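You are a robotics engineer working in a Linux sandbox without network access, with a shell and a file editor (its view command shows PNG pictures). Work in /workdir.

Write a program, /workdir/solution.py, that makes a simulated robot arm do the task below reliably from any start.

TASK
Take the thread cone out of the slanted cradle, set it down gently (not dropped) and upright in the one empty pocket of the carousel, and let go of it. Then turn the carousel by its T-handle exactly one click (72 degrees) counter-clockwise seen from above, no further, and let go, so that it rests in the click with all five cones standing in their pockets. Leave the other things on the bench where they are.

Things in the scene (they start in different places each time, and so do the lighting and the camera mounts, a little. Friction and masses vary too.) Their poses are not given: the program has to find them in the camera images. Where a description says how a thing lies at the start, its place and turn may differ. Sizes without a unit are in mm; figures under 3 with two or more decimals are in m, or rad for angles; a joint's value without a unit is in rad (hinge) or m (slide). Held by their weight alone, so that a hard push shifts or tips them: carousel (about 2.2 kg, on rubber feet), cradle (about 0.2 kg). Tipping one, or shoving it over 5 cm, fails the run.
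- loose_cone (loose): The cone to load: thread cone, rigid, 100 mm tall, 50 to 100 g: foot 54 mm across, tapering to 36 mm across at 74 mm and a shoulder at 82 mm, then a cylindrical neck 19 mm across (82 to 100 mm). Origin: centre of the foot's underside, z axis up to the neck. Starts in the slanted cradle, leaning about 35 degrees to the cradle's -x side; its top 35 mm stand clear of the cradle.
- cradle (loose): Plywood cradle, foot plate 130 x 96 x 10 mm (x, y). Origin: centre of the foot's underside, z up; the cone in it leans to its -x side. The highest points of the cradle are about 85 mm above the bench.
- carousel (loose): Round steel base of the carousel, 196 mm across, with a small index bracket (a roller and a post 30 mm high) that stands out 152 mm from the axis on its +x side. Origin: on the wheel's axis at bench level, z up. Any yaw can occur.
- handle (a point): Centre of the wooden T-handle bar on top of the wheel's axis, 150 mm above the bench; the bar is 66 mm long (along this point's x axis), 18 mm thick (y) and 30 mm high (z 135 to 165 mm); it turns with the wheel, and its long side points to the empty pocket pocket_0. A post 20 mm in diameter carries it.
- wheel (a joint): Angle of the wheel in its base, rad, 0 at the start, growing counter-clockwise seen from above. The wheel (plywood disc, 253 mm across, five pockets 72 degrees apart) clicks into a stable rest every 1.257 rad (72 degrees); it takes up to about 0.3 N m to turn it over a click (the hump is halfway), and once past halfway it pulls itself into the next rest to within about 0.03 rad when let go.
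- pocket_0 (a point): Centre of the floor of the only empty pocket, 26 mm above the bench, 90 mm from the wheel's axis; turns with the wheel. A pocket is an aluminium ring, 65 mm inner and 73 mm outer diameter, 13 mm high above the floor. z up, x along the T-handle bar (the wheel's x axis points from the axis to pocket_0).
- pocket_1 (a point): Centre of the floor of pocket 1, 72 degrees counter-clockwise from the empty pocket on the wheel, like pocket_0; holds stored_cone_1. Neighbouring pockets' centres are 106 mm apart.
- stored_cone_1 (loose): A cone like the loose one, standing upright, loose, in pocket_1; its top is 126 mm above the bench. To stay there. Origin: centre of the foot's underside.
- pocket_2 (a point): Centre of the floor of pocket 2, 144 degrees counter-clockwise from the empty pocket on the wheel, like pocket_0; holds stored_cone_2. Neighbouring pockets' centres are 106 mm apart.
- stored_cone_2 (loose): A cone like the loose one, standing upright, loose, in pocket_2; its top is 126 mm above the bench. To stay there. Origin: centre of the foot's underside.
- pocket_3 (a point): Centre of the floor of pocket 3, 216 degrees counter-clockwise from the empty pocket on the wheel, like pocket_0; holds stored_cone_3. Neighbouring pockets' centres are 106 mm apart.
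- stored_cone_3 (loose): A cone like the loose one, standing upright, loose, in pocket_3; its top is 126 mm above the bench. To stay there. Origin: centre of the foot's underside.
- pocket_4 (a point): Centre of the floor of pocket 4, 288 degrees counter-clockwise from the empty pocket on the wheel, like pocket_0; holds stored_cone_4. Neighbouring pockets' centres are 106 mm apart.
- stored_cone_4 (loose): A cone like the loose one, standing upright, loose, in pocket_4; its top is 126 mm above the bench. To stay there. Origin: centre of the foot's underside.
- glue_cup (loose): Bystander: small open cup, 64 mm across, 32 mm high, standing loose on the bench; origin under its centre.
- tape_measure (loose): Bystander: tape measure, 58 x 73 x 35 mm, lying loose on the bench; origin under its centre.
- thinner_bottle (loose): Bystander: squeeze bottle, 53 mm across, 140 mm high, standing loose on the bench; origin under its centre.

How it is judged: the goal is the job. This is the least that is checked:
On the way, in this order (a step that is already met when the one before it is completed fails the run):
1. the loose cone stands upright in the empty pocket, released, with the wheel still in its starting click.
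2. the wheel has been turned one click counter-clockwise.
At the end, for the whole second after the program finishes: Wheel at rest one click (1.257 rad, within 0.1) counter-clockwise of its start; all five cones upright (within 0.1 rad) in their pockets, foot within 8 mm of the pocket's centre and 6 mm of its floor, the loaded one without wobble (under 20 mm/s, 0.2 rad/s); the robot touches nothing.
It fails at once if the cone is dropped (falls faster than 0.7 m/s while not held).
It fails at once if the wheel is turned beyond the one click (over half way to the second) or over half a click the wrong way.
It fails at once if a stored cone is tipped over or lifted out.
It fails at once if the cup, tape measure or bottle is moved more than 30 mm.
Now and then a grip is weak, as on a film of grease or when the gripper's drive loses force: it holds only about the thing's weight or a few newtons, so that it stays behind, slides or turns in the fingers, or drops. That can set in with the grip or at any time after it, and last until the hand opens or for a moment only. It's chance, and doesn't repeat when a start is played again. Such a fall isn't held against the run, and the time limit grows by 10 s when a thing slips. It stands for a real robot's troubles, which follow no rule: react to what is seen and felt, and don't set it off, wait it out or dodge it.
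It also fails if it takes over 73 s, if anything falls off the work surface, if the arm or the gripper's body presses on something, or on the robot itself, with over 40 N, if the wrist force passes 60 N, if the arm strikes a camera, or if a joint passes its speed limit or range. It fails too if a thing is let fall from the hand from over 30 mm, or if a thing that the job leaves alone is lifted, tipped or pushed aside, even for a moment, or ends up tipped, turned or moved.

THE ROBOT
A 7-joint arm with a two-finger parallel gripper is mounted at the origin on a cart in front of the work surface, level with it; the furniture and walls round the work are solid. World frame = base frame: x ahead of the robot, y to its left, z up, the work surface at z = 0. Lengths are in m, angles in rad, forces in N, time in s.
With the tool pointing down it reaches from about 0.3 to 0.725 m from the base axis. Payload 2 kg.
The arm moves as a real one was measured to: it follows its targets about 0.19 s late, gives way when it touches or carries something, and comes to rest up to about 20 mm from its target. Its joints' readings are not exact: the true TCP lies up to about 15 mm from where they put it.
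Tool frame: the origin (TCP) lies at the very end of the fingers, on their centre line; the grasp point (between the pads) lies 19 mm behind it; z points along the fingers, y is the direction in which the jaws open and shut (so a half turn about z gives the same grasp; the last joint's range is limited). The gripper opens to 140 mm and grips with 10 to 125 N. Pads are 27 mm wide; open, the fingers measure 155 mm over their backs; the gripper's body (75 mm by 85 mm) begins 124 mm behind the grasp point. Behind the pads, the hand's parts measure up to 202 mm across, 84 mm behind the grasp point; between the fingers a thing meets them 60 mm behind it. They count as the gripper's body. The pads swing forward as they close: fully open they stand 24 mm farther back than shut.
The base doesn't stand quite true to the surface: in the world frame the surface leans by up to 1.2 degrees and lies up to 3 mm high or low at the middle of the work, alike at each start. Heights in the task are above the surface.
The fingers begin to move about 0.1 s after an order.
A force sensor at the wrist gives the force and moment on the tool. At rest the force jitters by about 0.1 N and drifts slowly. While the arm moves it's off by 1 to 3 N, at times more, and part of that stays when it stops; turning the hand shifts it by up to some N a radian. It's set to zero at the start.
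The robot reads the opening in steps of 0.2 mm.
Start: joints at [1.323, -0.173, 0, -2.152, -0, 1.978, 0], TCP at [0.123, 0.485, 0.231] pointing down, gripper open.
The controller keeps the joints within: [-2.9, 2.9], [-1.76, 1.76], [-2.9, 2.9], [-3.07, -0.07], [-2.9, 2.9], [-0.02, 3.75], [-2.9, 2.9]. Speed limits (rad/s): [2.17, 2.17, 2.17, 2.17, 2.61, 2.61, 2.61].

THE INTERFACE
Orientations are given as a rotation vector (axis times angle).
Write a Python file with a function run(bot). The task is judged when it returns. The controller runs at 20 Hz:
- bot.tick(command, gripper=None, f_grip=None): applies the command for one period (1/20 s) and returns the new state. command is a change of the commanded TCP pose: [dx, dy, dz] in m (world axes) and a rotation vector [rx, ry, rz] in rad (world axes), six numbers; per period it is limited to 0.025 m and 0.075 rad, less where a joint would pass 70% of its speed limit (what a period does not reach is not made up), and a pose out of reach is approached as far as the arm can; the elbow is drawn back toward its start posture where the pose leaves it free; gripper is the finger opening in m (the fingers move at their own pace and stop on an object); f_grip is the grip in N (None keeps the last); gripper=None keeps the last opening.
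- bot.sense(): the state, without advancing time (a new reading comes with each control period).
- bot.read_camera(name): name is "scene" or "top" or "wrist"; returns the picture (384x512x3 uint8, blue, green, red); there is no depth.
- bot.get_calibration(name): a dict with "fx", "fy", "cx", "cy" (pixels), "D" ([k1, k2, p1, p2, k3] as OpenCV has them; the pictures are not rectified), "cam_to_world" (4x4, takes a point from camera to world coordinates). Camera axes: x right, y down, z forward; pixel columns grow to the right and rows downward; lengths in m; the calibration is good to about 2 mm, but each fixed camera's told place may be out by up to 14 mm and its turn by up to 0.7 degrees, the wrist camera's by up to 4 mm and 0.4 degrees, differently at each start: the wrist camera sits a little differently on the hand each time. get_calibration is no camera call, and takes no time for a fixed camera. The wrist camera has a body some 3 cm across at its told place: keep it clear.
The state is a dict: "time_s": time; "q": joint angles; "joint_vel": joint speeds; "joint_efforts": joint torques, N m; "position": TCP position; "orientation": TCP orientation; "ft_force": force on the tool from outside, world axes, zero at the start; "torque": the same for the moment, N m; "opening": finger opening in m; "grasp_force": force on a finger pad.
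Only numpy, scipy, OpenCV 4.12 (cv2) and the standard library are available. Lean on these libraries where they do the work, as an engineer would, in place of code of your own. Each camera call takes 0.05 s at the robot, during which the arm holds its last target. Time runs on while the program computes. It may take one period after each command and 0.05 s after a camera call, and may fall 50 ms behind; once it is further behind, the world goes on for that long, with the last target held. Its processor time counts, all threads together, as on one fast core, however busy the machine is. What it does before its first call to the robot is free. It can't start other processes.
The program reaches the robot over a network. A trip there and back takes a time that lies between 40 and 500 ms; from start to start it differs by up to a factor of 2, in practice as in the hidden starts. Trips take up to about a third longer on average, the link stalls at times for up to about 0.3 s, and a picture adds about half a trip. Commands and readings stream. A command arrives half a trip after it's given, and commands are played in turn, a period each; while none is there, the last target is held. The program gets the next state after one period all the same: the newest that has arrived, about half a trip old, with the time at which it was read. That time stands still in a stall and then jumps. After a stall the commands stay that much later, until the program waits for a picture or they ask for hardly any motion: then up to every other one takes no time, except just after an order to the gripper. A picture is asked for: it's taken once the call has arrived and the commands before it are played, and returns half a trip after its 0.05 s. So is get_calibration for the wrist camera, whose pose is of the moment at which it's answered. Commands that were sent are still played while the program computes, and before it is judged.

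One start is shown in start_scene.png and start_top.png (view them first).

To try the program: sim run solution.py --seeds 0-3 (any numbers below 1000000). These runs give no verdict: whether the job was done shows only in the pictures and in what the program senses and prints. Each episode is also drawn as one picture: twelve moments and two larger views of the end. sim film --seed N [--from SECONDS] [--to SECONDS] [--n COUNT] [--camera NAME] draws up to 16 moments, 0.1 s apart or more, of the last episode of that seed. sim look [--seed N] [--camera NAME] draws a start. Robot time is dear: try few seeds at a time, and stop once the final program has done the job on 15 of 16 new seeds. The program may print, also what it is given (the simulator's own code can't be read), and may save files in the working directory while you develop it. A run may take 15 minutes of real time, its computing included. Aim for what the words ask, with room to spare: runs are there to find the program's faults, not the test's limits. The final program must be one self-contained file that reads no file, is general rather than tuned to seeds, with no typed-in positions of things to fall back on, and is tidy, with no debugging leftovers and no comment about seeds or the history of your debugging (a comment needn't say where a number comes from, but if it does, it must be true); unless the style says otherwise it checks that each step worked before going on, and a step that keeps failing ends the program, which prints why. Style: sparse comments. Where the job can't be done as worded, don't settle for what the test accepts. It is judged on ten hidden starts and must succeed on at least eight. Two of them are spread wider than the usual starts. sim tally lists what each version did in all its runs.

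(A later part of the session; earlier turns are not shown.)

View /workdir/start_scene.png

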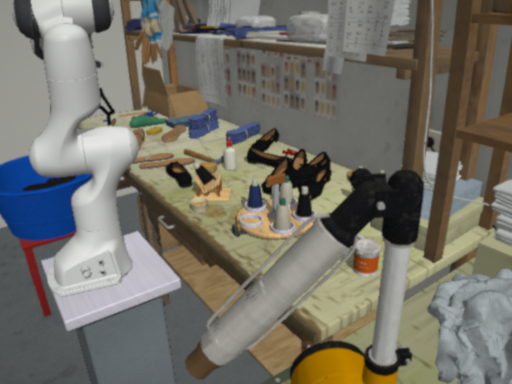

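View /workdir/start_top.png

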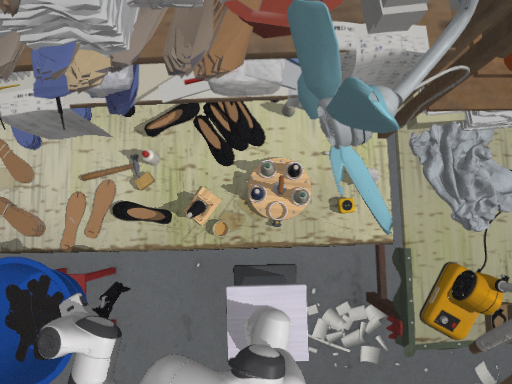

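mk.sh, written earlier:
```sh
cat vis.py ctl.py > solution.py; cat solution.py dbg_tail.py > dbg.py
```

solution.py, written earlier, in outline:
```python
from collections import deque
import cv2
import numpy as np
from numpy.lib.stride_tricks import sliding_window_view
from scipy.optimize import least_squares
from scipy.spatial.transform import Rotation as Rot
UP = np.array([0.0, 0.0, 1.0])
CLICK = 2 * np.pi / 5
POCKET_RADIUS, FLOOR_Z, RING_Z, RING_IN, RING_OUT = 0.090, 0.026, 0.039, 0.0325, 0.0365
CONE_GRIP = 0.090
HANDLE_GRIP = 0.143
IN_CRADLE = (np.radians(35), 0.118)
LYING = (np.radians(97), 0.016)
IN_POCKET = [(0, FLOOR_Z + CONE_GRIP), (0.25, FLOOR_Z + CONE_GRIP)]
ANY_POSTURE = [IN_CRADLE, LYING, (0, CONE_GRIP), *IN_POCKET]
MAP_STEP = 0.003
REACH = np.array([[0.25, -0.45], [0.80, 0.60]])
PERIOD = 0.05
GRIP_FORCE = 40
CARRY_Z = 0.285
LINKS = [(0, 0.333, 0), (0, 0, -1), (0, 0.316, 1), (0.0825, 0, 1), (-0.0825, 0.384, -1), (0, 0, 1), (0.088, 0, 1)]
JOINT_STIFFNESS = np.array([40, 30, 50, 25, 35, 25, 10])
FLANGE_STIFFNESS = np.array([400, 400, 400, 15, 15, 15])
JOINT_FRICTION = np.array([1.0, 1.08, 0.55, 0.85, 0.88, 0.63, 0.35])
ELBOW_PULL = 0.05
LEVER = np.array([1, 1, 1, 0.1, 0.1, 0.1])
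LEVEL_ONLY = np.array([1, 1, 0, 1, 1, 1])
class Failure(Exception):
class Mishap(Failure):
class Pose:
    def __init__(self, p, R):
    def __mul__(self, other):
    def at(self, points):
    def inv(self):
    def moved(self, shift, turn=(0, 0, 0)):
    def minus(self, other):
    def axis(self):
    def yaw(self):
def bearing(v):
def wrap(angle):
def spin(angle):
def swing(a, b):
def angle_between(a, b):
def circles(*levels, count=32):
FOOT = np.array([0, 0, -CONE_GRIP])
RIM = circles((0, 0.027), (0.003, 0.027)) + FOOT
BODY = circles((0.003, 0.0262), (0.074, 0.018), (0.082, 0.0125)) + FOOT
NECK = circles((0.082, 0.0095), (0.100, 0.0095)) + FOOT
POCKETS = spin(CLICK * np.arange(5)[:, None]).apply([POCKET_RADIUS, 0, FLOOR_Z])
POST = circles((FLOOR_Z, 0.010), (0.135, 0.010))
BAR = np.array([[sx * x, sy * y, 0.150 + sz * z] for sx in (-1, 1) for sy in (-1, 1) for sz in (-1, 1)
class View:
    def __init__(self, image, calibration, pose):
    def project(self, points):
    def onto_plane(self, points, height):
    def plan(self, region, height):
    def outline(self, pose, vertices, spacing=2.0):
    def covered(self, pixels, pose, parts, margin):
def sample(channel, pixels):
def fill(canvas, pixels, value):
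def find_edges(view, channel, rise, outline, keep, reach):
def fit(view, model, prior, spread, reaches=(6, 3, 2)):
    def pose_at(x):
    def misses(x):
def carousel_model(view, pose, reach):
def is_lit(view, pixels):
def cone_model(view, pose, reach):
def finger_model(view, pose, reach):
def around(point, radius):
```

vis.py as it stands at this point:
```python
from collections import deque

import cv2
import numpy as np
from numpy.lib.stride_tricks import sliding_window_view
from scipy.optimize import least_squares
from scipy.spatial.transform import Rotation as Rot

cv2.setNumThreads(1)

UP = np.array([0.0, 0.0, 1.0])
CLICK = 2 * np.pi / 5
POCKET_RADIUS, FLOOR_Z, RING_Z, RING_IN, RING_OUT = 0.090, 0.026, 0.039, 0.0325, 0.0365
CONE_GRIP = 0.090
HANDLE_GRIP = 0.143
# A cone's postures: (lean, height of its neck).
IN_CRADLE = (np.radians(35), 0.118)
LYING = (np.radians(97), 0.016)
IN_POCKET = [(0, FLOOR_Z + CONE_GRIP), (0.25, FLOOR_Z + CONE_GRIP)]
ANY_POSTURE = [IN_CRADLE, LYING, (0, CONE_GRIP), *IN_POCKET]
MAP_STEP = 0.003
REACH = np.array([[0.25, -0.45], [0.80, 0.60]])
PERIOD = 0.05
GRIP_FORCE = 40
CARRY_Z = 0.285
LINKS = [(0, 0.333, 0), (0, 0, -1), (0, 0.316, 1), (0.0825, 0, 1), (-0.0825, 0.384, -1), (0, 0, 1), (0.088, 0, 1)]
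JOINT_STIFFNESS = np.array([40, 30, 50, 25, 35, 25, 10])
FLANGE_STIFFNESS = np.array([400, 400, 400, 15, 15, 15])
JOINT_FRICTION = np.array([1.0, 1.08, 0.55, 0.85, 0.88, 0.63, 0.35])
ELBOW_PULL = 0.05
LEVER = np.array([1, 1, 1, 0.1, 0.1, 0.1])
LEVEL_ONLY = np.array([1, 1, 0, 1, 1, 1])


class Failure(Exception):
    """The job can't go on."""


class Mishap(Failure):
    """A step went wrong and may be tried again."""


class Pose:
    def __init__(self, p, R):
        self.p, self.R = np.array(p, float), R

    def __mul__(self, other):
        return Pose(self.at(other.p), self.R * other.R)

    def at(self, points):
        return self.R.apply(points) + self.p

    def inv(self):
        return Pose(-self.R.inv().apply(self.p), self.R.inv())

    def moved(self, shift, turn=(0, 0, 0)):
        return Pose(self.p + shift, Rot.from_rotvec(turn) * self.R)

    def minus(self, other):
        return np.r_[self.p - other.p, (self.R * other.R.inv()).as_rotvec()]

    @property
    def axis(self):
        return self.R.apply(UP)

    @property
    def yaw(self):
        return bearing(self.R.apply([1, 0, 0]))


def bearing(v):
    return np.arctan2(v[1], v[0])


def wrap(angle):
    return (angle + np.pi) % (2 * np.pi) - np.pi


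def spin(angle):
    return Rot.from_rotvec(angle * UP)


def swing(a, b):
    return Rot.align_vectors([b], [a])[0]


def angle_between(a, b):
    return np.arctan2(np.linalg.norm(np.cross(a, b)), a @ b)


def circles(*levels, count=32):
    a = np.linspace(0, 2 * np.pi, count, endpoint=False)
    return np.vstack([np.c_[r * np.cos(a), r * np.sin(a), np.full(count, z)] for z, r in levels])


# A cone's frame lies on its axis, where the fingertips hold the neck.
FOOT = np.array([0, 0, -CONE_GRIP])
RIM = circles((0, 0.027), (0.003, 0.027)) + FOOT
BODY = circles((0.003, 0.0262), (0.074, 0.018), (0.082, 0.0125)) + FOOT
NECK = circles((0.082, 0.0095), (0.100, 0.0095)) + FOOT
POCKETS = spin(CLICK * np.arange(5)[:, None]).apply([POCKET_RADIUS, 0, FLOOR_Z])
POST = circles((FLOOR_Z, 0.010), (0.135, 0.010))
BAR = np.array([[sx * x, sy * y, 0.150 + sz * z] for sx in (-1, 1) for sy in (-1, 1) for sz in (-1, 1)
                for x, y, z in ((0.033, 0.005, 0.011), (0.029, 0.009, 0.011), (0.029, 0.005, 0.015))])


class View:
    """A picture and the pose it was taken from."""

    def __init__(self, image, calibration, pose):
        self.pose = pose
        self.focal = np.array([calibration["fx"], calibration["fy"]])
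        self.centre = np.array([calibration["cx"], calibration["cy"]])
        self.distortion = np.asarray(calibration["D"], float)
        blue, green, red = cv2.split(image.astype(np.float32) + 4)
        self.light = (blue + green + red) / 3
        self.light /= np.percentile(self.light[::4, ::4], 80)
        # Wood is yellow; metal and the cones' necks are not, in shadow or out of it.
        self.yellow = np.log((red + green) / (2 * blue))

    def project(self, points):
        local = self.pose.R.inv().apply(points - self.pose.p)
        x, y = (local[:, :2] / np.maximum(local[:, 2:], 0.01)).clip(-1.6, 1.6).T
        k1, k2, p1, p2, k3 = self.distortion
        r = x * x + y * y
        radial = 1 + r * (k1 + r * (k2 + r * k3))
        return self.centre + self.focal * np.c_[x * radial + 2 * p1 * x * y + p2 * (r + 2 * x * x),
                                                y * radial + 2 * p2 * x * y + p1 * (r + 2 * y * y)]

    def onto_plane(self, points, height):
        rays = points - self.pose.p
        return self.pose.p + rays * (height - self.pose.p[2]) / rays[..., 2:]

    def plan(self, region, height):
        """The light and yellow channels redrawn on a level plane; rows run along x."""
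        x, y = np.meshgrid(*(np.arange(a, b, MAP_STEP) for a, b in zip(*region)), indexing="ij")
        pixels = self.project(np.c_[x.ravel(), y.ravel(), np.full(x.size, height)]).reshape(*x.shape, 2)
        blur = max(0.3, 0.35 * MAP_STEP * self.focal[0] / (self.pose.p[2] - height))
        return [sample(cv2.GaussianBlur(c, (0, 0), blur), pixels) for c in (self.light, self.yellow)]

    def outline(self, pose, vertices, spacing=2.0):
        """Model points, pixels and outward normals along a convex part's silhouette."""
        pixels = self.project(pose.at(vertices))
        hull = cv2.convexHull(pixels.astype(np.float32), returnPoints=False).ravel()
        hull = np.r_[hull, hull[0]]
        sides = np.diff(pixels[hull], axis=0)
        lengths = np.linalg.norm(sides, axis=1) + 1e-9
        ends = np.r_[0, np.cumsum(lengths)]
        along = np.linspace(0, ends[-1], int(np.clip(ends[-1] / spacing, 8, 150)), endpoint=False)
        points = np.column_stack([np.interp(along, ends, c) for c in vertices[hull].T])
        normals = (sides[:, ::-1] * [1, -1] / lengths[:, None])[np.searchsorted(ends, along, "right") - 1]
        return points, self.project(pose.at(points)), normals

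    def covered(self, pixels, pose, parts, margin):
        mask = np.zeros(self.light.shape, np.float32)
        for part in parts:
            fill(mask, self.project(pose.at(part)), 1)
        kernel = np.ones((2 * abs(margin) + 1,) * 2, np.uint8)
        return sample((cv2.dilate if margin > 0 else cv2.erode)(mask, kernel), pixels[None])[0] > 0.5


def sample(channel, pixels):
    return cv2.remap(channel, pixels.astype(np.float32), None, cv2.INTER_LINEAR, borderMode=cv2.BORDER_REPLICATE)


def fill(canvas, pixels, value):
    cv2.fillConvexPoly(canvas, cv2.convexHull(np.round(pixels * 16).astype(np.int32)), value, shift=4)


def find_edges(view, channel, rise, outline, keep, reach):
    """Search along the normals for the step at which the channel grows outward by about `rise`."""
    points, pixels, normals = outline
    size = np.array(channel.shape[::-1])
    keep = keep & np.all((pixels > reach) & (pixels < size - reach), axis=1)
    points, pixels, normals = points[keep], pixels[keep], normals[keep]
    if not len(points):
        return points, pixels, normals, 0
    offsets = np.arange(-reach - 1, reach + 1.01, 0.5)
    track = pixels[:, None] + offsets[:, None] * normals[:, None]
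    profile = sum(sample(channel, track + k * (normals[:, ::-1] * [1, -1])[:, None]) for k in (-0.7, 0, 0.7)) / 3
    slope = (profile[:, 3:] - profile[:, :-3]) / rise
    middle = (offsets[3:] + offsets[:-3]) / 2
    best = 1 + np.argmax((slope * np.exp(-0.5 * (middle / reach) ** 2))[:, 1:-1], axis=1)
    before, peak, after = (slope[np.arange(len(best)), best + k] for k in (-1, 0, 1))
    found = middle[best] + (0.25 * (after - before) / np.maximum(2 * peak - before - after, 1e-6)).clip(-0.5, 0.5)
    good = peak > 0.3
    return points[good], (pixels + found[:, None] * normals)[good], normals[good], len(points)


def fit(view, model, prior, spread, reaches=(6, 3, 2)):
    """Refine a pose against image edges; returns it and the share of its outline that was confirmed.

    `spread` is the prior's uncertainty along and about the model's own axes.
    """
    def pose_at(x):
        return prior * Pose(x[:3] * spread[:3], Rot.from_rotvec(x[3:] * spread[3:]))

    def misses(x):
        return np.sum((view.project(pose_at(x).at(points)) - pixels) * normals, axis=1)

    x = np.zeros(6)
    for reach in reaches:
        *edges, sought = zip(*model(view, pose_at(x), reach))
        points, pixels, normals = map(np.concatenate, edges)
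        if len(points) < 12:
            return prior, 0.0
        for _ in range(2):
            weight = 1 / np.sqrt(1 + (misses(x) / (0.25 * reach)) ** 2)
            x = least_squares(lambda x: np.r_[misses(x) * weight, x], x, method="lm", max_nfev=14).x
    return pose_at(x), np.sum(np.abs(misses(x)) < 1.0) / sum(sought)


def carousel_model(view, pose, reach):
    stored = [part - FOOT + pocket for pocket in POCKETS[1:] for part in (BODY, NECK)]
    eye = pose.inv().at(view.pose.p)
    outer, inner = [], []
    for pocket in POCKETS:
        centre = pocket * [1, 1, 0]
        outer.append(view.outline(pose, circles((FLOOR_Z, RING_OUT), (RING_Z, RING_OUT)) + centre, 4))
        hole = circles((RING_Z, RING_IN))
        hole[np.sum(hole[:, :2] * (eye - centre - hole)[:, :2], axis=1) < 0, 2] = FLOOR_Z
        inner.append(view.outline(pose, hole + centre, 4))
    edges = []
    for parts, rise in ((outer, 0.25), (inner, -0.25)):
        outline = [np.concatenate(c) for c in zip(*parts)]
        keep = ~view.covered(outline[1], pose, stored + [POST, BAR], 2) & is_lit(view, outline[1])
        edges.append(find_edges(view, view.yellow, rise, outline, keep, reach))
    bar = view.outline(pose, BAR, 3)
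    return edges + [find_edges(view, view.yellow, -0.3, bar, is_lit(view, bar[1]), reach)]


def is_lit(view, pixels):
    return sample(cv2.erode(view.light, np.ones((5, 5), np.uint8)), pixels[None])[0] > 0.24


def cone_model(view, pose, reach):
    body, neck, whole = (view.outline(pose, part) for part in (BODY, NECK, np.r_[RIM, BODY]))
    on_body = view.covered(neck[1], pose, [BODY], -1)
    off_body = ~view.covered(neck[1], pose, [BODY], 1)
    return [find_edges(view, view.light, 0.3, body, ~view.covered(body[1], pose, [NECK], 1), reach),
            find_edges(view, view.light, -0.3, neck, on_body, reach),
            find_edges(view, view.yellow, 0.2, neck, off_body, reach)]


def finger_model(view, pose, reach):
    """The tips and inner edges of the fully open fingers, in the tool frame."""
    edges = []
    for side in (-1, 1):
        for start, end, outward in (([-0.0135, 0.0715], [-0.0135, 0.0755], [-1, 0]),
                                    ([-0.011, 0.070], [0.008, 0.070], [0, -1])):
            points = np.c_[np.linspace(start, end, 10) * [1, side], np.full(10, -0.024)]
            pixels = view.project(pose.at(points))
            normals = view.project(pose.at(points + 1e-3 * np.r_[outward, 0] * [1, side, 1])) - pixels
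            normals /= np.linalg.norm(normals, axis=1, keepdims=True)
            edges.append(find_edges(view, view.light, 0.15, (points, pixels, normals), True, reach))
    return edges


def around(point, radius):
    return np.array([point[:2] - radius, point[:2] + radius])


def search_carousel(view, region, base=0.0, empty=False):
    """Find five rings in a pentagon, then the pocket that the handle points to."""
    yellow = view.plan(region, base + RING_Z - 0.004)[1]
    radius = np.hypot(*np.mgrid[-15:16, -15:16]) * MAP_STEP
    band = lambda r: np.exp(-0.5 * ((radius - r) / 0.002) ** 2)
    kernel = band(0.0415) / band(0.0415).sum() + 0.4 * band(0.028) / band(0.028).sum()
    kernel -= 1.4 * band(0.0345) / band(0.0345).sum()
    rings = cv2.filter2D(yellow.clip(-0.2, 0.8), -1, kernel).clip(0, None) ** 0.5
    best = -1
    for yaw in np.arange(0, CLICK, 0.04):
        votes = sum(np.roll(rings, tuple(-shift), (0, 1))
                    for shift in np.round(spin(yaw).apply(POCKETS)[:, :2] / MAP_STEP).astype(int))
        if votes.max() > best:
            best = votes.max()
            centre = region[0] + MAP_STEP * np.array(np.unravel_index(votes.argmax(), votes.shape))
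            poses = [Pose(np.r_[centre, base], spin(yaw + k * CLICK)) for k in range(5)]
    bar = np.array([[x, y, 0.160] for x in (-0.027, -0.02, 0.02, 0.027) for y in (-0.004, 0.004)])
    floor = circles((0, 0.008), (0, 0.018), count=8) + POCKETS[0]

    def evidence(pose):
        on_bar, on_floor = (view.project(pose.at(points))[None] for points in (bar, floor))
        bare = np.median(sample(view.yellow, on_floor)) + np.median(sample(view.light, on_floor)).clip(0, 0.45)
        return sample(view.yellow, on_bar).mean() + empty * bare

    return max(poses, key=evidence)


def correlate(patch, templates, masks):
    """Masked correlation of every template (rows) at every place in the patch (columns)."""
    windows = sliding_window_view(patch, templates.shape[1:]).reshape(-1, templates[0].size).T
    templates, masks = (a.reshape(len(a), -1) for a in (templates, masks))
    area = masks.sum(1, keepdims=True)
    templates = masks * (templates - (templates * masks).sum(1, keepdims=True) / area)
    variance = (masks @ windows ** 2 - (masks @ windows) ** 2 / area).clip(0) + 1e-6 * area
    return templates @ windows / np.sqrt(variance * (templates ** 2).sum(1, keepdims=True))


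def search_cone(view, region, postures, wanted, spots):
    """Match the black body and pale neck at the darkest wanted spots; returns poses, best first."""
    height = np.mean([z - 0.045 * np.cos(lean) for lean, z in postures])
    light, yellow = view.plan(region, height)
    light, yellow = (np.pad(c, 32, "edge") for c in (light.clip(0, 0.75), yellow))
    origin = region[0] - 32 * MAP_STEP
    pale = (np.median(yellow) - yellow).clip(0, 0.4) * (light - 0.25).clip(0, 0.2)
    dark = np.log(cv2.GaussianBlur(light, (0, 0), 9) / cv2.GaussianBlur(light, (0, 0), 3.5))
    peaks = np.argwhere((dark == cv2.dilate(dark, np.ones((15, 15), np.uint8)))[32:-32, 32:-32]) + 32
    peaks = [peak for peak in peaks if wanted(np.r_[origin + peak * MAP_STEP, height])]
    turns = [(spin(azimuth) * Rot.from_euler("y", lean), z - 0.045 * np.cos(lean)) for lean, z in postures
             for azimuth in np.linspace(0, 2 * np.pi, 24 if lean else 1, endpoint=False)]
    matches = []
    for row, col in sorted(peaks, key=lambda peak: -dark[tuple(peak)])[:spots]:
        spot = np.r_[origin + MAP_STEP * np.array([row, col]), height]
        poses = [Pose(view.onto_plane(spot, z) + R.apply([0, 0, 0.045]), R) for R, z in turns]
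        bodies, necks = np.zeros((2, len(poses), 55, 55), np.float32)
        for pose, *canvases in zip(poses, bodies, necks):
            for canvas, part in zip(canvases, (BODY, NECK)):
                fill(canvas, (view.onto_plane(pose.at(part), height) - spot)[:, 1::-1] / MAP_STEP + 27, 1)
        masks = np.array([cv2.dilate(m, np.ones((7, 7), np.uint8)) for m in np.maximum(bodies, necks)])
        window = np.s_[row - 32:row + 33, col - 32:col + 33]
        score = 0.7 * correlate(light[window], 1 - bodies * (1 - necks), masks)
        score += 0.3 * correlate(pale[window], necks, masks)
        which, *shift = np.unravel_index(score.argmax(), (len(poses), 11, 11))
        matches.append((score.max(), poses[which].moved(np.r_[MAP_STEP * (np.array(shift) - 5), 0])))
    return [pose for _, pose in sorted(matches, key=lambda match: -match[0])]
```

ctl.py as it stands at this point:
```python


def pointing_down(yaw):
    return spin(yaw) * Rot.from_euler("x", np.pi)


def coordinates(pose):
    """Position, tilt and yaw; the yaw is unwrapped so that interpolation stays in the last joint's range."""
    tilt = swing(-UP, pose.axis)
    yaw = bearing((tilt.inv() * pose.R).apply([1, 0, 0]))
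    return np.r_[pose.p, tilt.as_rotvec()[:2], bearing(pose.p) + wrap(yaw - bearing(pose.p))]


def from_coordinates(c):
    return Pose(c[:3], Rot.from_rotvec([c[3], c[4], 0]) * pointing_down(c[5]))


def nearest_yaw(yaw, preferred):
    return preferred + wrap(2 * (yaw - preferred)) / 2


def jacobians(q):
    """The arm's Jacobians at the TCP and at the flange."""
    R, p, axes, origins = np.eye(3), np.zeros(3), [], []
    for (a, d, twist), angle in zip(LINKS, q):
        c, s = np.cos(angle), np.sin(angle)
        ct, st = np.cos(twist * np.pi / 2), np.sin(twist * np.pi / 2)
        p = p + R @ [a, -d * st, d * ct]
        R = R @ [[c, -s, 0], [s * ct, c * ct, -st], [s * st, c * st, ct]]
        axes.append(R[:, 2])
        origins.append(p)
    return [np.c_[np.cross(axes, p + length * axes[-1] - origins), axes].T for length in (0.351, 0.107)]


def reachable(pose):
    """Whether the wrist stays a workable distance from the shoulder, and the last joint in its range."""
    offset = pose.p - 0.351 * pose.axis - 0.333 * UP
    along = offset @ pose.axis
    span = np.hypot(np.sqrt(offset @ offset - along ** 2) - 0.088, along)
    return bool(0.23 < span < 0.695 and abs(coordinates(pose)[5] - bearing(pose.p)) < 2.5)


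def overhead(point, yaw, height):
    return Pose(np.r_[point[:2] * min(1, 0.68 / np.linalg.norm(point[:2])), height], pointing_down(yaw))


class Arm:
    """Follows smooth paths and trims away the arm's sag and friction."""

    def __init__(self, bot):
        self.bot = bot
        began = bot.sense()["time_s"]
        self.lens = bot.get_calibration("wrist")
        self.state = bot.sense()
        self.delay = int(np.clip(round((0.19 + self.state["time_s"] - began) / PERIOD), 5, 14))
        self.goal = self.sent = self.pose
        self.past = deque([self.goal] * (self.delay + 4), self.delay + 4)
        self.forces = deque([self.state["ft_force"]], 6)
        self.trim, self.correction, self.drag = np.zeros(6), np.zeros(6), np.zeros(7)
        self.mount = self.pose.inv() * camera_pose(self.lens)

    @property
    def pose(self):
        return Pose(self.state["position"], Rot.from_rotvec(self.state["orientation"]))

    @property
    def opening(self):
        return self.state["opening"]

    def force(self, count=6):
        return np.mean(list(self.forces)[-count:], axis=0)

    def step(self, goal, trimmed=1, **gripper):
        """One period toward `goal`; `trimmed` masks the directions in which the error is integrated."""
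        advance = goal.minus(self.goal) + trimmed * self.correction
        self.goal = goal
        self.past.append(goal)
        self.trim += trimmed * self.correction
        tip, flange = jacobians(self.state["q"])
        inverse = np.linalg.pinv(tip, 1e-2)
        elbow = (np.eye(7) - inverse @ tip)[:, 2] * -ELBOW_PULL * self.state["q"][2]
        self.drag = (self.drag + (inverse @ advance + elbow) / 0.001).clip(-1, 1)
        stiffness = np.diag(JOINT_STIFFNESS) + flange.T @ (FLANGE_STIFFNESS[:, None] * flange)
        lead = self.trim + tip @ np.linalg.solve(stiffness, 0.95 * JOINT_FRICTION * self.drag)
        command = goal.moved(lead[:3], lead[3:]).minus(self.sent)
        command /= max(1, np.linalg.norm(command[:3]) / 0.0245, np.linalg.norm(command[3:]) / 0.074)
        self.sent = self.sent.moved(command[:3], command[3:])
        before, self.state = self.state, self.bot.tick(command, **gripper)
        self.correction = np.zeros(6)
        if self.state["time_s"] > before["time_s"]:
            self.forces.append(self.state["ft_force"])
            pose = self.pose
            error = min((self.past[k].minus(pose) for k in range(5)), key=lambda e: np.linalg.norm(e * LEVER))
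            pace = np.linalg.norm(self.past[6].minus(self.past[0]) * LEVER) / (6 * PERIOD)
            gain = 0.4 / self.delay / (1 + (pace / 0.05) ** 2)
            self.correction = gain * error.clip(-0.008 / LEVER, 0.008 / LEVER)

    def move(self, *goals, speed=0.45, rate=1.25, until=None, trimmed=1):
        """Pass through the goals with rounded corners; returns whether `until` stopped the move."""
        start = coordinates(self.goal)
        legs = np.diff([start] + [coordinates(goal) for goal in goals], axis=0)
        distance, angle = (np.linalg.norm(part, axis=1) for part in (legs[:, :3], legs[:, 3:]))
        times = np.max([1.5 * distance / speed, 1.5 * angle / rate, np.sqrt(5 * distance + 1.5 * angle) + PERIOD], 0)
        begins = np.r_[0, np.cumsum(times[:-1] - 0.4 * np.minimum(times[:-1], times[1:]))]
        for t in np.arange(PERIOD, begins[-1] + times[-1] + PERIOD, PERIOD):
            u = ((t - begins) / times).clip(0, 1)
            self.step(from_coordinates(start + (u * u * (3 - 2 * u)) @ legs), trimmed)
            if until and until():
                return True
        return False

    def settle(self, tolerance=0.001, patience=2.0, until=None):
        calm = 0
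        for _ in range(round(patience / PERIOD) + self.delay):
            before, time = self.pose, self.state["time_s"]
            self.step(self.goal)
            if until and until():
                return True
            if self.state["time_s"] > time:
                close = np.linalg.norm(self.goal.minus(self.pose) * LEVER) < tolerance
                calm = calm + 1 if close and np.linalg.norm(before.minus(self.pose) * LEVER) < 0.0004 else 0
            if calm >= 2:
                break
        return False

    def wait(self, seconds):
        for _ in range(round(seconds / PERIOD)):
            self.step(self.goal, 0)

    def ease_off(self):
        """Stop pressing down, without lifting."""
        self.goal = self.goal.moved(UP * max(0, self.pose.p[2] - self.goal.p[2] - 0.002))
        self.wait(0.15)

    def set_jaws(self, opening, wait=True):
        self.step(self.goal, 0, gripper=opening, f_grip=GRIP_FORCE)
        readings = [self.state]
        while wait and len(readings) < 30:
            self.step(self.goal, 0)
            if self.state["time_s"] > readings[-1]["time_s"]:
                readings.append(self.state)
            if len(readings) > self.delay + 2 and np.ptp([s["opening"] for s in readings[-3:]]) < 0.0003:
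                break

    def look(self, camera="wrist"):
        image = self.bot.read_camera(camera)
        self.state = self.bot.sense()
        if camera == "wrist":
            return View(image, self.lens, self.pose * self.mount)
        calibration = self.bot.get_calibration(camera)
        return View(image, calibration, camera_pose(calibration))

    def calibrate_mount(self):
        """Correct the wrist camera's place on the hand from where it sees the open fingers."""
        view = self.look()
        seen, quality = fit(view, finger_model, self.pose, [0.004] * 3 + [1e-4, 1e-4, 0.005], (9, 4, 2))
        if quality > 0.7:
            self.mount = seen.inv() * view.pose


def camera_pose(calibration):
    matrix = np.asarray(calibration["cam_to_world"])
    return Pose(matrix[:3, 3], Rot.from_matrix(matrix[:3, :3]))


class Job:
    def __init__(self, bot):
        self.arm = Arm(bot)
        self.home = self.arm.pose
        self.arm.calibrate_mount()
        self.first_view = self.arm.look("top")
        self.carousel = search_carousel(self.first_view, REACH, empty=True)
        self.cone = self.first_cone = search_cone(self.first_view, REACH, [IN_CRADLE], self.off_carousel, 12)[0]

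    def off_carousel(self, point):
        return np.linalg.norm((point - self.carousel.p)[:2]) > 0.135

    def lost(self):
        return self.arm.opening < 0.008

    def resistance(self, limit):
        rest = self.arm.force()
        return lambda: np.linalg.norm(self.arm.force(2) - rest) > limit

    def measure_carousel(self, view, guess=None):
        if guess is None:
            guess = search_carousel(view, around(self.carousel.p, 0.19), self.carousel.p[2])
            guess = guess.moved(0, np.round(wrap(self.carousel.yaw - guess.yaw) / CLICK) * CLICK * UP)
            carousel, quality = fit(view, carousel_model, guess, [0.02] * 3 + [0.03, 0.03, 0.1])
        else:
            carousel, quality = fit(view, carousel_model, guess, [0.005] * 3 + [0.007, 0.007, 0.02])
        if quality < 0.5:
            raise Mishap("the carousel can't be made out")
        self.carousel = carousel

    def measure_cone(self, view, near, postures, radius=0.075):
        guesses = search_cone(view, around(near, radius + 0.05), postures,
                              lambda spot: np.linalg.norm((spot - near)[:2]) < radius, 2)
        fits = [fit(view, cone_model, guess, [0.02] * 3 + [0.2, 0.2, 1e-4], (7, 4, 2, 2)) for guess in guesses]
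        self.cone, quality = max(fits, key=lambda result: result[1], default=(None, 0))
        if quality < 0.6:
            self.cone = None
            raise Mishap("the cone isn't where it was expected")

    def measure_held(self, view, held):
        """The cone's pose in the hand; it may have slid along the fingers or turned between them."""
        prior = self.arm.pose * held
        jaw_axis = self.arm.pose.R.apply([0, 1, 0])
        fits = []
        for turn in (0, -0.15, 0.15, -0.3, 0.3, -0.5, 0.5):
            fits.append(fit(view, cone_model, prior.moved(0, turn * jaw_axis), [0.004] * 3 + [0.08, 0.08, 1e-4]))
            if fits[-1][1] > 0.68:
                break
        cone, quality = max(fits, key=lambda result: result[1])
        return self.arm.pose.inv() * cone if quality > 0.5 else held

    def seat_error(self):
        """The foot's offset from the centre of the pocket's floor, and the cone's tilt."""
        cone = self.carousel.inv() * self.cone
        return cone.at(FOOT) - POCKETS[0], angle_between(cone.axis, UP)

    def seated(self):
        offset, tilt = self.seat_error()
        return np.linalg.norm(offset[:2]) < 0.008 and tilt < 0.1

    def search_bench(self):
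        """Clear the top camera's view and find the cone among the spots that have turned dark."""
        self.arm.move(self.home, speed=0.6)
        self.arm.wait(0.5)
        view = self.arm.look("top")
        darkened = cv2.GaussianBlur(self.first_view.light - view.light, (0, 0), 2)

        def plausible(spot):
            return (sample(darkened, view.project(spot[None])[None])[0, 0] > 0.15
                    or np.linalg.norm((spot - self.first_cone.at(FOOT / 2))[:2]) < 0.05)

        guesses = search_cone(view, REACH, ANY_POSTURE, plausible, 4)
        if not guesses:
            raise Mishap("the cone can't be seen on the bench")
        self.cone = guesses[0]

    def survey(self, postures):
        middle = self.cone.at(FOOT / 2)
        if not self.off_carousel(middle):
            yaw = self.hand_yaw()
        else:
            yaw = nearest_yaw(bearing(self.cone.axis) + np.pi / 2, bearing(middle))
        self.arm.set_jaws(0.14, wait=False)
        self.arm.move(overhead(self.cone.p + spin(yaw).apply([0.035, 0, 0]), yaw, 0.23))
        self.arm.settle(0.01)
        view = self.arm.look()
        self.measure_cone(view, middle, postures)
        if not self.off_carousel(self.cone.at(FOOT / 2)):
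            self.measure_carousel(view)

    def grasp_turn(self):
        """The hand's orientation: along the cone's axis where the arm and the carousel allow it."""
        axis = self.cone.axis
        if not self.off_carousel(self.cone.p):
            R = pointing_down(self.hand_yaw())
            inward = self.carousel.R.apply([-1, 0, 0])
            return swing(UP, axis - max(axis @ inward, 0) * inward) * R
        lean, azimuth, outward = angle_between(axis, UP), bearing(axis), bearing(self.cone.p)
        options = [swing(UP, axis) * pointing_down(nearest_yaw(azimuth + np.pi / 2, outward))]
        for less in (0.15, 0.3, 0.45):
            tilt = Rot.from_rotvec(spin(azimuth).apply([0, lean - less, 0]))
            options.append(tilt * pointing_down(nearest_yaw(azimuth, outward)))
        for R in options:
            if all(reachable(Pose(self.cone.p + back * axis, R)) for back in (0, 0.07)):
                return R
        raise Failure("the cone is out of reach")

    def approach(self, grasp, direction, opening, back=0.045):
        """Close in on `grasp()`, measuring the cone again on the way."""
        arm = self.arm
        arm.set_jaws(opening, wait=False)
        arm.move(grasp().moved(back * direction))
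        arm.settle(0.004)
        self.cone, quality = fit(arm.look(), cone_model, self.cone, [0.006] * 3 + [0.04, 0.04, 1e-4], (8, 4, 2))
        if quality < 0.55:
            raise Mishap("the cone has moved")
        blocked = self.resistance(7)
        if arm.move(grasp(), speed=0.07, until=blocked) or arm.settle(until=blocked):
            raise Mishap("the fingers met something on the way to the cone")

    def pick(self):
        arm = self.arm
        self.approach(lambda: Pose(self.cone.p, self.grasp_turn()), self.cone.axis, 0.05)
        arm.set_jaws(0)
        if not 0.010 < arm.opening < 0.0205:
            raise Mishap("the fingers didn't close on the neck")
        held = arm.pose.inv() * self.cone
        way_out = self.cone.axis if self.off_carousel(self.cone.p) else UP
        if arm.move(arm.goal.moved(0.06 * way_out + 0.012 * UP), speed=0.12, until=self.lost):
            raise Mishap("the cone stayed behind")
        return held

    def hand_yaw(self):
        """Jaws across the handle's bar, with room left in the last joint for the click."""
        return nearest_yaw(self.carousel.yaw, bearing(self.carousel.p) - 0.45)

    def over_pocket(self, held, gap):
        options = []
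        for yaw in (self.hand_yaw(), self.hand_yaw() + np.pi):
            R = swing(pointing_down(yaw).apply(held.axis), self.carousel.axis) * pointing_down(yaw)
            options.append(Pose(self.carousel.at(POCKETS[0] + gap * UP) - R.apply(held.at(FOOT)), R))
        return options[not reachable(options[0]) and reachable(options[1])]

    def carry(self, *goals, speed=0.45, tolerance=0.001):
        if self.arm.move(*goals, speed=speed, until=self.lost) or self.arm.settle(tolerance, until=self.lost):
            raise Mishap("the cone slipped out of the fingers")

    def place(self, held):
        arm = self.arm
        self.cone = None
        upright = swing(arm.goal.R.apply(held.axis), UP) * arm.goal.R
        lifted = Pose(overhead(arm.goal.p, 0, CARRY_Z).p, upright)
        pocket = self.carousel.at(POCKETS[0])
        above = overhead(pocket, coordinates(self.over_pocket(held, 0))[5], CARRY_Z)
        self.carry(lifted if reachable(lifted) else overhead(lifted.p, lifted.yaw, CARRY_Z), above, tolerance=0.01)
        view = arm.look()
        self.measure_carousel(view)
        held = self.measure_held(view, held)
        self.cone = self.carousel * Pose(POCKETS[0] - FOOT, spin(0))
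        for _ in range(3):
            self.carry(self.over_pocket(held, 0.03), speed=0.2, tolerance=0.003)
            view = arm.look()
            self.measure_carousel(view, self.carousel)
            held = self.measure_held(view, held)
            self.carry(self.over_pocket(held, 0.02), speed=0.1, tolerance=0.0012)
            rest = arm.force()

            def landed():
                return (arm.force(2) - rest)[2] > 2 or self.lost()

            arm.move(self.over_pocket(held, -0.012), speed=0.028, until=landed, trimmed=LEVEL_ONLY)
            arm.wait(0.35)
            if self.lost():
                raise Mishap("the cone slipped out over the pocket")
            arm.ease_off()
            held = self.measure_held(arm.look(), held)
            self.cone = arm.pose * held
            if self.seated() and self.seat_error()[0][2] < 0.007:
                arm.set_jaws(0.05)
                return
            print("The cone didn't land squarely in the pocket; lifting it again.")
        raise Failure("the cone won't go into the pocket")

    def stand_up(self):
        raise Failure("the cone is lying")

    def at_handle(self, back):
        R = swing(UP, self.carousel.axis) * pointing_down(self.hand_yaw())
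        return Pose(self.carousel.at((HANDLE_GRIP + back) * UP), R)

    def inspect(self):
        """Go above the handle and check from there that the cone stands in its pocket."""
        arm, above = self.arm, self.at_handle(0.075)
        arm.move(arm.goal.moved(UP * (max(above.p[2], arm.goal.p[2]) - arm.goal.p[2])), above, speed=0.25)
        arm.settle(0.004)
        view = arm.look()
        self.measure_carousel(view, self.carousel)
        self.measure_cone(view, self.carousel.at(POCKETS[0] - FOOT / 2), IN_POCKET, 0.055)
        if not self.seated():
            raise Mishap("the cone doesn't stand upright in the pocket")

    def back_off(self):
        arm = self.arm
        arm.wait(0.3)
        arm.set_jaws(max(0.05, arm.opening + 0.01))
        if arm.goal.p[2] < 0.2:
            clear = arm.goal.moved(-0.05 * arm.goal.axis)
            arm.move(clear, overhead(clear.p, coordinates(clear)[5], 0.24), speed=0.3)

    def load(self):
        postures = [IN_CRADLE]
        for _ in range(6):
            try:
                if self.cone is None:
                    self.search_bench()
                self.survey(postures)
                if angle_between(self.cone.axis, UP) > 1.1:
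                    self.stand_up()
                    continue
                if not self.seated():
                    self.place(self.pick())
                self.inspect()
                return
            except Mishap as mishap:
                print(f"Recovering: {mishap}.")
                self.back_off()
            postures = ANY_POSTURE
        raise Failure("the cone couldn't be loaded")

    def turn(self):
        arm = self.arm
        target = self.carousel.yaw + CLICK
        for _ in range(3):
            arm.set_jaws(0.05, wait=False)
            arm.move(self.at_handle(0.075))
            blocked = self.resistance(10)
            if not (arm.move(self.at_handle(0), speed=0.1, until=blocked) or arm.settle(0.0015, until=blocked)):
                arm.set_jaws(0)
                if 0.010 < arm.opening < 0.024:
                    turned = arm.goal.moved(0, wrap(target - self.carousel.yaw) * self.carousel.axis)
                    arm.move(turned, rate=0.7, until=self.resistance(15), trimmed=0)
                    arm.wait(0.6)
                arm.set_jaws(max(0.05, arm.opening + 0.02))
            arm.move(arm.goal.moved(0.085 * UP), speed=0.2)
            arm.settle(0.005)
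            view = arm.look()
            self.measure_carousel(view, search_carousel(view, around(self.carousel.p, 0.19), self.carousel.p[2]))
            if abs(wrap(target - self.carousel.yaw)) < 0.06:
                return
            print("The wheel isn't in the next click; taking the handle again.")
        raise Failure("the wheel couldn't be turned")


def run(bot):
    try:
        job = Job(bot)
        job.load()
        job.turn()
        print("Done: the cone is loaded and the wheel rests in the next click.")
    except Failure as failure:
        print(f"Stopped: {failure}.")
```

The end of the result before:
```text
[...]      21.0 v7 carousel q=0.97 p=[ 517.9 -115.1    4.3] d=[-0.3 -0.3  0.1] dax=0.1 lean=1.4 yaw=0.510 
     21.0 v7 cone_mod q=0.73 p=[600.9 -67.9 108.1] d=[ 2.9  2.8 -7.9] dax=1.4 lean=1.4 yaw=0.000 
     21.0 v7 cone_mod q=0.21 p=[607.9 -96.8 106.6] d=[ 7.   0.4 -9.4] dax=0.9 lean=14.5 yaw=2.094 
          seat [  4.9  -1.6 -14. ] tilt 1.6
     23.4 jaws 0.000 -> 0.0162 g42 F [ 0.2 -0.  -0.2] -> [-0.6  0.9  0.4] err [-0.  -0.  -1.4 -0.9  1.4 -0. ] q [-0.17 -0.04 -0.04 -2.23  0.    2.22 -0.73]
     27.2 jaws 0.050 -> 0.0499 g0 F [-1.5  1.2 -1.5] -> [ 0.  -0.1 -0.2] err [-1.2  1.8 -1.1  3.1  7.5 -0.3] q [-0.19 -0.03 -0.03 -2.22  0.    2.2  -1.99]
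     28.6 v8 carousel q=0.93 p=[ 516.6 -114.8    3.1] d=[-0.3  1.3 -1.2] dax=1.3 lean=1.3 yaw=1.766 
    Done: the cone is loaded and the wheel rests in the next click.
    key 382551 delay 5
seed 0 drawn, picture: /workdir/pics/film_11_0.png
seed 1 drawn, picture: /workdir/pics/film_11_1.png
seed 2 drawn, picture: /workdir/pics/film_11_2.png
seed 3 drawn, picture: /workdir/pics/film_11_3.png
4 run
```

```bash
cd /workdir; cat > t5.py <<'E'
from solution import *
import solution as S,pickle
np.set_printoptions(precision=2,suppress=True,linewidth=200)
P=lambda a:Pose(a[0],Rot.from_rotvec(a[1]))
items=[]
for k in (385380,375434,368127,382551):
    D=pickle.load(open(f'data/r_{k}.pkl','rb'))
    for idx,nm,pr,po,q in D['fits']:
        im,cal,pose,st=D['views'][idx];v=View(im,cal,P(pose));p=P(po)
        if nm=='carousel_model':
            for j in ((0,2) if idx>=7 else (2,)):
                g=p*Pose(POCKETS[j]-FOOT,spin(0));c,q=fit(v,cone_model,g,[.004,.004,.01,1e-4,1e-4,1e-4])
                if q>.85: items.append((v,g,1))
        if nm=='cone_model' and idx in(2,3) and q>.9: items.append((v,p,0))
print(len(items),sum(i[2] for i in items))
def setshape(x):
    S.BODY=circles((x[0],x[1]),(.074,x[2]),(.082,x[3]))+FOOT;S.NECK=circles((.082,x[4]),(.1,x[4]))+FOOT
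x=np.array([.003,.0262,.018,.0125,.0095])
for it in range(4):
    setshape(x);rows=[];rhs=[];n=len(items);dz=[]
    A=np.zeros((5,5));b=np.zeros(5);tot=[]
    for v,g,known in items:
        c,q=fit(v,cone_model,g,[.004,.004,.01,1e-4,1e-4,1e-4] if known else [.01]*3+[.1,.1,1e-4])
        if known: dz.append((g.inv()*c).p[2]*1000)
        E=cone_model(v,c,2);pts,px,nr=[np.concatenate(a) for a in list(zip(*E))[:3]];isb=np.arange(len(pts))<len(E[0][0])
        z=pts[:,2]+CONE_GRIP;rad=pts*[1,1,0];rad/=np.linalg.norm(rad,axis=1,keepdims=True)
        w0=np.interp(z,[x[0],.074],[1,0])*isb;w1=np.interp(z,[x[0],.074,.082],[0,1,0])*isb;w2=np.interp(z,[.074,.082],[0,1])*isb
        f=lambda d:np.sum((v.project(c.at(pts+d))-px)*nr,1);r0=f(0);e=1e-5
        Js=np.array([(f(e*d)-r0)/e for d in (w0[:,None]*UP,w0[:,None]*rad,w1[:,None]*rad,w2[:,None]*rad,(~isb)[:,None]*rad)]).T
        Jp=np.array([(f(e*d)-r0)/e for d in [*np.eye(3),np.cross([1,0,0],pts),np.cross([0,1,0],pts)]]).T
        tot.append(r0.std());w=1/np.sqrt(1+(r0/.4)**2)
        if known: r0=r0-Jp[:,2]*dz[-1]/1000;Jp=Jp[:,:2]
        Js,Jp,r0=Js*w[:,None],Jp*w[:,None],r0*w;Q=np.eye(len(r0))-Jp@np.linalg.pinv(Jp);A+=Js.T@Q@Js;b-=Js.T@Q@r0
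    print(x*1000,np.mean(tot),np.array(dz));x=x+np.linalg.solve(A,b)
E
OMP_NUM_THREADS=1 python3 t5.py
```

```text
19 11
[ 3.  26.2 18.  12.5  9.5] 0.36077438579622856 [ -9.1   -9.07  -7.41  -8.27 -11.64 -10.86 -13.58  -9.4  -11.64 -11.42 -13.27]
Traceback (most recent call last):
  File "/workdir/t5.py", line 34, in <module>
    print(x*1000,np.mean(tot),np.array(dz));x=x+np.linalg.solve(A,b)
                                                ~~~~~~~~~~~~~~~^^^^^
numpy.linalg.LinAlgError: Singular matrix
```

```bash
cd /workdir; sed -i 's/np.linalg.solve(A,b)/np.linalg.solve(A+np.eye(5)*1e6,b)/; s/range(4)/range(5)/' t5.py; OMP_NUM_THREADS=1 python3 t5.py
```

```text
19 11
[ 3.  26.2 18.  12.5  9.5] 0.36077438579622856 [ -9.1   -9.07  -7.41  -8.27 -11.64 -10.86 -13.58  -9.4  -11.64 -11.42 -13.27]
[ 6.23 25.35 17.69 12.5   9.  ] 0.3165863395390066 [ 0.74  0.93  1.79  1.94 -2.23 -1.7  -4.27 -2.3  -2.41 -5.28 -3.66]
[ 8.28 25.21 17.79 12.5   8.9 ] 0.289018169441507 [ 1.45  1.54  2.14  2.48 -1.55 -1.27 -2.55 -0.81 -1.33 -3.82 -2.32]
[ 9.53 25.15 17.86 12.51  8.87] 0.2823397567686934 [ 1.35  1.48  1.98  2.31 -1.54 -1.37 -1.74  0.1  -0.98 -3.25 -1.86]
[10.24 25.13 17.91 12.52  8.87] 0.27890878027396987 [ 1.2   1.38  1.81  2.13 -1.65 -1.52 -1.42  0.55 -0.87 -2.82 -1.67]
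```

```bash
cd /workdir; cat > t6.py <<'E'
from solution import *
import solution as S,pickle
np.set_printoptions(precision=1,suppress=True,linewidth=200)
P=lambda a:Pose(a[0],Rot.from_rotvec(a[1]))
def setshape(x):
    S.BODY=circles((x[0],x[1]),(.074,x[2]),(.082,x[3]))+FOOT;S.NECK=circles((.082,x[4]),(.1,x[4]))+FOOT
for x in ([.003,.0262,.018,.0125,.0095],[.008,.0253,.0178,.0125,.0089],[.007,.0256,.018,.0125,.0091]):
  setshape(x);print(x)
  for k in (385380,375434,368127,382551):
    D=pickle.load(open(f'data/r_{k}.pkl','rb'));F={}
    for idx,nm,pr,po,q in D['fits']:
        if q>F.get((idx,nm[:3]),(0,0))[1]: F[idx,nm[:3]]=(P(po),q)
    def V(i): im,cal,pose,st=D['views'][i];return View(im,cal,P(pose))
    T=lambda i:Pose(D['views'][i][3]['position'],Rot.from_rotvec(D['views'][i][3]['orientation']))
    out=[]
    for i in (2,3,5,6,7):
        c,q=fit(V(i),cone_model,F[i,'con'][0],[.01]*3+[.1,.1,1e-4],(4,2,2))
        if i<4: out+=[((F[3,'con'][0].inv()*c).p*1000),round(np.degrees(angle_between(c.axis,UP)),1)]
        elif i==5: out+=['held',(T(i).inv()*c).p*1000]
        else: out+=['seat',((F[5 if i==6 else 7,'car'][0].inv()*c).at(FOOT)-POCKETS[0])*1000]
        out+=[round(q,2)]
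    print(*out)
E
OMP_NUM_THREADS=1 python3 t6.py
```

```text
[0.003, 0.0262, 0.018, 0.0125, 0.0095]
[-1.4  6.  -1.5] 34.3 0.98 [0.  0.  0.1] 36.2 1.0 held [-1.1 -0.2 -2. ] 0.72 seat [-0.2  0.5 -3.4] 0.73 seat [ 2.5  0.6 -8.6] 1.0
[-2.4  2.8 -0.8] 33.7 0.98 [ 0. -0.  0.] 35.3 1.0 held [ 0.2  0.  -0.3] 0.69 seat [ 0.2 -0.3 -3.9] 0.72 seat [ 2.1  0.5 -7.5] 0.92
[ 0.4  2.7 -2.1] 32.7 0.99 [-0.   0.1  0.3] 34.3 0.99 held [-2.1 -0.4 -0.2] 0.67 seat [-0.1  0.9 -5. ] 0.73 seat [  4.    0.4 -11.6] 0.95
[ 0.1  2.3 -2. ] 33.4 1.0 [-0.   0.1  0.2] 35.0 1.0 held [-0.6 -0.  -1.9] 0.69 seat [ 0.3 -2.2 -1.6] 0.68 seat [  5.   -1.6 -14.1] 0.72
[0.008, 0.0253, 0.0178, 0.0125, 0.0089]
[-6.6  6.6  4.9] 35.6 1.0 [-0.6  1.9  7. ] 36.3 1.0 held [-3.   0.  -7.2] 0.73 seat [2.3 1.1 1.8] 0.74 seat [1.6 1.1 0.4] 1.0
[-6.7  2.9  6.1] 34.6 1.0 [-0.8  1.9  7.1] 35.5 1.0 held [-1.7  0.  -5.6] 0.72 seat [2.6 0.1 1.1] 0.73 seat [1.4 0.9 0.8] 0.99
[-4.5  2.8  4.9] 33.7 1.0 [-1.   2.   7.4] 34.4 0.98 held [-4.  -0.1 -5.5] 0.72 seat [2.3 1.6 0.2] 0.73 seat [ 3.   0.9 -3.6] 0.96
[-4.9  3.8  4.8] 34.6 1.0 [-0.5  2.   7.4] 35.1 0.99 held [-2.5  0.2 -6.9] 0.71 seat [-2.  -2.7  3.4] 0.71 seat [-0.2 -2.  -7.7] 0.73
[0.007, 0.0256, 0.018, 0.0125, 0.0091]
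[-4.1  6.4  1.9] 35.6 1.0 [-0.3  1.1  3.7] 36.4 1.0 held [-2.1 -0.1 -4.7] 0.72 seat [ 1.5  0.9 -0.9] 0.73 seat [ 1.9  1.  -3.4] 1.0
[-4.7  2.9  2.9] 34.7 1.0 [-0.4  1.1  3.7] 35.5 1.0 held [-0.9 -0.  -3.1] 0.72 seat [ 1.8 -0.  -1.1] 0.72 seat [ 1.6  0.7 -2.8] 0.98
[-2.2  2.8  1.6] 33.7 0.99 [-0.6  1.2  4.2] 34.4 0.98 held [-3.2 -0.3 -2.9] 0.71 seat [ 1.5  1.4 -2.3] 0.73 seat [ 3.3  0.7 -7.2] 0.95
[-2.6  3.1  1.6] 34.6 1.0 [-0.3  1.2  4. ] 35.1 0.99 held [-1.6  0.1 -4.3] 0.71 seat [-1.2 -2.5  0.7] 0.71 seat [  1.5  -1.9 -10.5] 0.72
```

```bash
cd /workdir; python3 - <<'E'
s=open('vis.py').read()
s=s.replace("RIM = circles((0, 0.027), (0.003, 0.027)) + FOOT\n","")
s=s.replace("(0.003, 0.0262), (0.074, 0.018), (0.082, 0.0125)","(0.008, 0.0254), (0.074, 0.0179), (0.082, 0.0125)").replace("0.0095","0.009").replace("CONE_GRIP = 0.090","CONE_GRIP = 0.087").replace("0.118)","0.122)")
s=s.replace("body, neck, whole = (view.outline(pose, part) for part in (BODY, NECK, np.r_[RIM, BODY]))","body, neck = view.outline(pose, BODY), view.outline(pose, NECK)")
open('vis.py','w').write(s)
s=open('ctl.py').read()
s=s.replace("> 0.68:","> 0.62:")
s=s.replace("def set_jaws(self, opening, wait=True):","def set_jaws(self, opening, wait=True, force=GRIP_FORCE):").replace("f_grip=GRIP_FORCE","f_grip=force")
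s=s.replace('''        raise Failure("the cone is lying")
''','''        """Pinch a lying cone's taper lightly, lift it so that it swings upright, and set it down."""
        arm = self.arm
        R = pointing_down(nearest_yaw(bearing(self.cone.axis), bearing(self.cone.p)))
        self.approach(lambda: Pose(self.cone.at(FOOT + 0.079 * UP) - 0.004 * UP, R), UP, 0.065, 0.06)
        arm.set_jaws(0, force=12)
        self.carry(arm.goal.moved(0.08 * UP), speed=0.08, tolerance=0.003)
        for i in range(3):
            arm.look();arm.wait(.3)
        landed = self.resistance(1.5)
        arm.move(arm.goal.moved(-0.04 * UP), speed=0.03, until=landed, trimmed=LEVEL_ONLY)
        arm.wait(0.35)
        arm.look()
        arm.ease_off()
        arm.set_jaws(0.065)
        self.cone = Pose(arm.pose.p + 0.02 * UP, spin(0))
        arm.move(arm.goal.moved(0.06 * UP))
''')
a=s.index('    def inspect');b=s.index('        self.measure_cone(view, self.carousel.at(POCK')
s=s[:a]+'''    def inspect(self):
        arm = self.arm
        arm.move(arm.goal.moved(max(0, 0.22 - arm.goal.p[2]) * UP), speed=0.25)
        arm.settle(0.005)
        view = arm.look()
        self.measure_carousel(view, self.carousel)
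'''+s[b:]
s=s.replace('''            arm.move(self.at_handle(0.075))
''','''            arm.move(self.at_handle(0.075))
            arm.settle(0.004)
            self.measure_carousel(arm.look(), self.carousel)
''')
open('ctl.py','w').write(s)
E
sh mk.sh; cat > lay_tail.py <<'E'

_place=Job.place;_n=[0]
def _lay(self,held):
    _n[0]+=1
    if _n[0]>1: return _place(self,held)
    arm=self.arm;az=LAY_AZ
    R=Rot.from_rotvec(spin(az).apply([0,.72,0]))*pointing_down(nearest_yaw(az,.4))
    foot=np.r_[LAY_XY,.03];p=foot-R.apply(held.at(FOOT))
    arm.move(overhead(arm.goal.p,arm.goal.yaw,.26),Pose(p+.15*UP,R),Pose(p,R));arm.settle(.003)
    arm.set_jaws(.08);arm.move(arm.goal.moved(.17*UP));self.cone=None
    raise Mishap('test')
Job.place=_lay
E
(cat dbg.py; echo "LAY_AZ,LAY_XY=2.4,[.5,.14]"; cat lay_tail.py) > probe.py; sim run probe.py --seeds 0
```

```text
seed 0: stopped at 73.00 s: out of time (73.0 s, 0.61 s of it while the program computed)
  peaks (forces smoothed over 0.04 s; joint_speed as a share of its limit): {'wrist_N': 8.47, 'joint_speed': 0.57}
  printed:
      0.0 v0 finger_m q=1.00 p=[121.2 483.8 229.3] d=[-0.6  2.2  2.6] dax=0.0 lean=179.4 yaw=1.327 rel=[ 2.  -1.1 -2.6] [-0.  0.]
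      3.1 v2 cone_mod q=1.00 p=[486.6 269.7 128.8] d=[1.2 1.7 6.8] dax=1.4 lean=35.6 yaw=-3.141 
      5.8 v3 cone_mod q=1.00 p=[480.8 274.6 126.3] d=[-5.8  4.9 -2.4] dax=1.4 lean=36.4 yaw=-3.141 
      9.1 jaws 0.000 -> 0.0158 g39 F [-0.1  0.1  0. ] -> [-0.4 -0.   0.1] err [-0.9 -0.2 -0.3 -0.8 -0.2 -0.3] q [ 0.44 -0.17  0.15 -2.62 -1.17  2.8   0.09]
     16.5 jaws 0.080 -> 0.0800 g0 F [ 0.6 -1.1 -0.2] -> [ 0.3 -1.   0.5] err [-0.   0.3  0.6  0.9 -0.4  1.6] q [ 0.6  -0.02  0.16 -2.51 -1.    2.25  2.25]
    Recovering: test.
     18.2 jaws 0.090 -> 0.0899 g0 F [ 0.2 -0.7  1.2] -> [ 0.2 -1.3  0.5] err [  3.8   0.6   6.8   1.3 -16.6  -1.7] q [ 0.66 -0.32  0.14 -2.38 -0.76  1.98  1.88]
     24.8 v5 cone_mod q=0.94 p=[433.8 227.1  27.6] d=[ 0.2 -0.1 11.6] dax=2.5 lean=95.5 yaw=-0.519 
     24.8 v5 cone_mod q=0.15 p=[377.3 238.  114.2] d=[ 5.1 -0.9  1.2] dax=3.6 lean=16.2 yaw=2.619 
     27.8 v6 cone_mod q=0.99 p=[429.9 229.7  27.4] d=[-3.9  2.6 -0.2] dax=0.9 lean=96.3 yaw=-0.524 
     31.5 jaws 0.000 -> 0.0650 g0 F [ 0.5 -1.1  0.2] -> [ 0.5 -0.9  0.2] err [ 0.8  0.5 -0.1  0.2  0.   1. ] q [ 0.52  0.1  -0.04 -2.42  0.01  2.52  1.03]
     39.2 jaws 0.065 -> 0.0650 g0 F [ 0.8 -1.1 -0.4] -> [ 0.5 -0.9  0. ] err [ 0.1 -0.  -1.2 -0.2  0.1 -0.1] q [ 0.5   0.02 -0.02 -2.4   0.    2.42  1.04]
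     43.0 v11 cone_mod q=0.92 p=[419.3 210.7  25.7] d=[-2.6 -2.   9.7] dax=7.3 lean=96.2 yaw=-0.793 
     43.0 v11 cone_mod q=0.16 p=[552.3 210.1  45.2] d=[-4.6 -9.9 29.2] dax=4.4 lean=95.5 yaw=2.890 
     46.5 v12 cone_mod q=0.91 p=[414.1 213.1  26.1] d=[-5.2  2.4  0.3] dax=0.6 lean=96.8 yaw=-0.781 
    Recovering: the fingers met something on the way to the cone.
     48.6 jaws 0.075 -> 0.0750 g3 F [-0.8 -0.7  6.1] -> [-1.1 -0.4  7.5] err [ 1.2 -0.8  9.2 -4.2 -5.5 -3. ] q [ 0.44  0.03  0.02 -2.5  -0.01  2.53  1.13]
     52.6 v13 cone_mod q=0.90 p=[417.8 209.   25.4] d=[-4.5 -1.7  9.4] dax=7.5 lean=95.5 yaw=-0.802 
     52.6 v13 cone_mod q=0.19 p=[552.2 214.5   4.7] d=[  6.2   6.9 -11.3] dax=5.9 lean=98.7 yaw=2.628 
     55.4 v14 cone_mod q=0.94 p=[413.6 212.7  26. ] d=[-4.2  3.7  0.5] dax=1.1 lean=96.6 yaw=-0.779 
    Recovering: the fingers met something on the way to the cone.
     57.9 jaws 0.075 -> 0.0750 g2 F [-1.4 -0.   7.9] -> [ 0.2 -0.1  3.4] err [ 0.4  2.2  8.3  2.1 -5.2 -1.1] q [ 0.45  0.04  0.01 -2.5  -0.    2.54  1.12]
     61.9 v15 cone_mod q=0.92 p=[417.3 208.8  25.3] d=[-4.3 -1.5  9.3] dax=7.3 lean=95.0 yaw=-0.809 
     61.9 v15 cone_mod q=0.18 p=[552.3 212.9   4.8] d=[  6.7   5.8 -11.2] dax=4.0 lean=95.7 yaw=2.611 
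     64.6 v16 cone_mod q=0.97 p=[413.3 212.2  26. ] d=[-4.   3.5  0.7] dax=1.3 lean=96.3 yaw=-0.780 
     67.3 jaws 0.000 -> 0.0352 g12 F [ 0.7 -1.2  0.3] -> [ 0.  -1.5  2.3] err [ 0.2 -0.5  0.4  0.6 -0.2 -2.3] q [ 0.45  0.04  0.01 -2.5  -0.    2.55  1.12]
seed 0 drawn, picture: /workdir/pics/film_12_0.png
1 run
```

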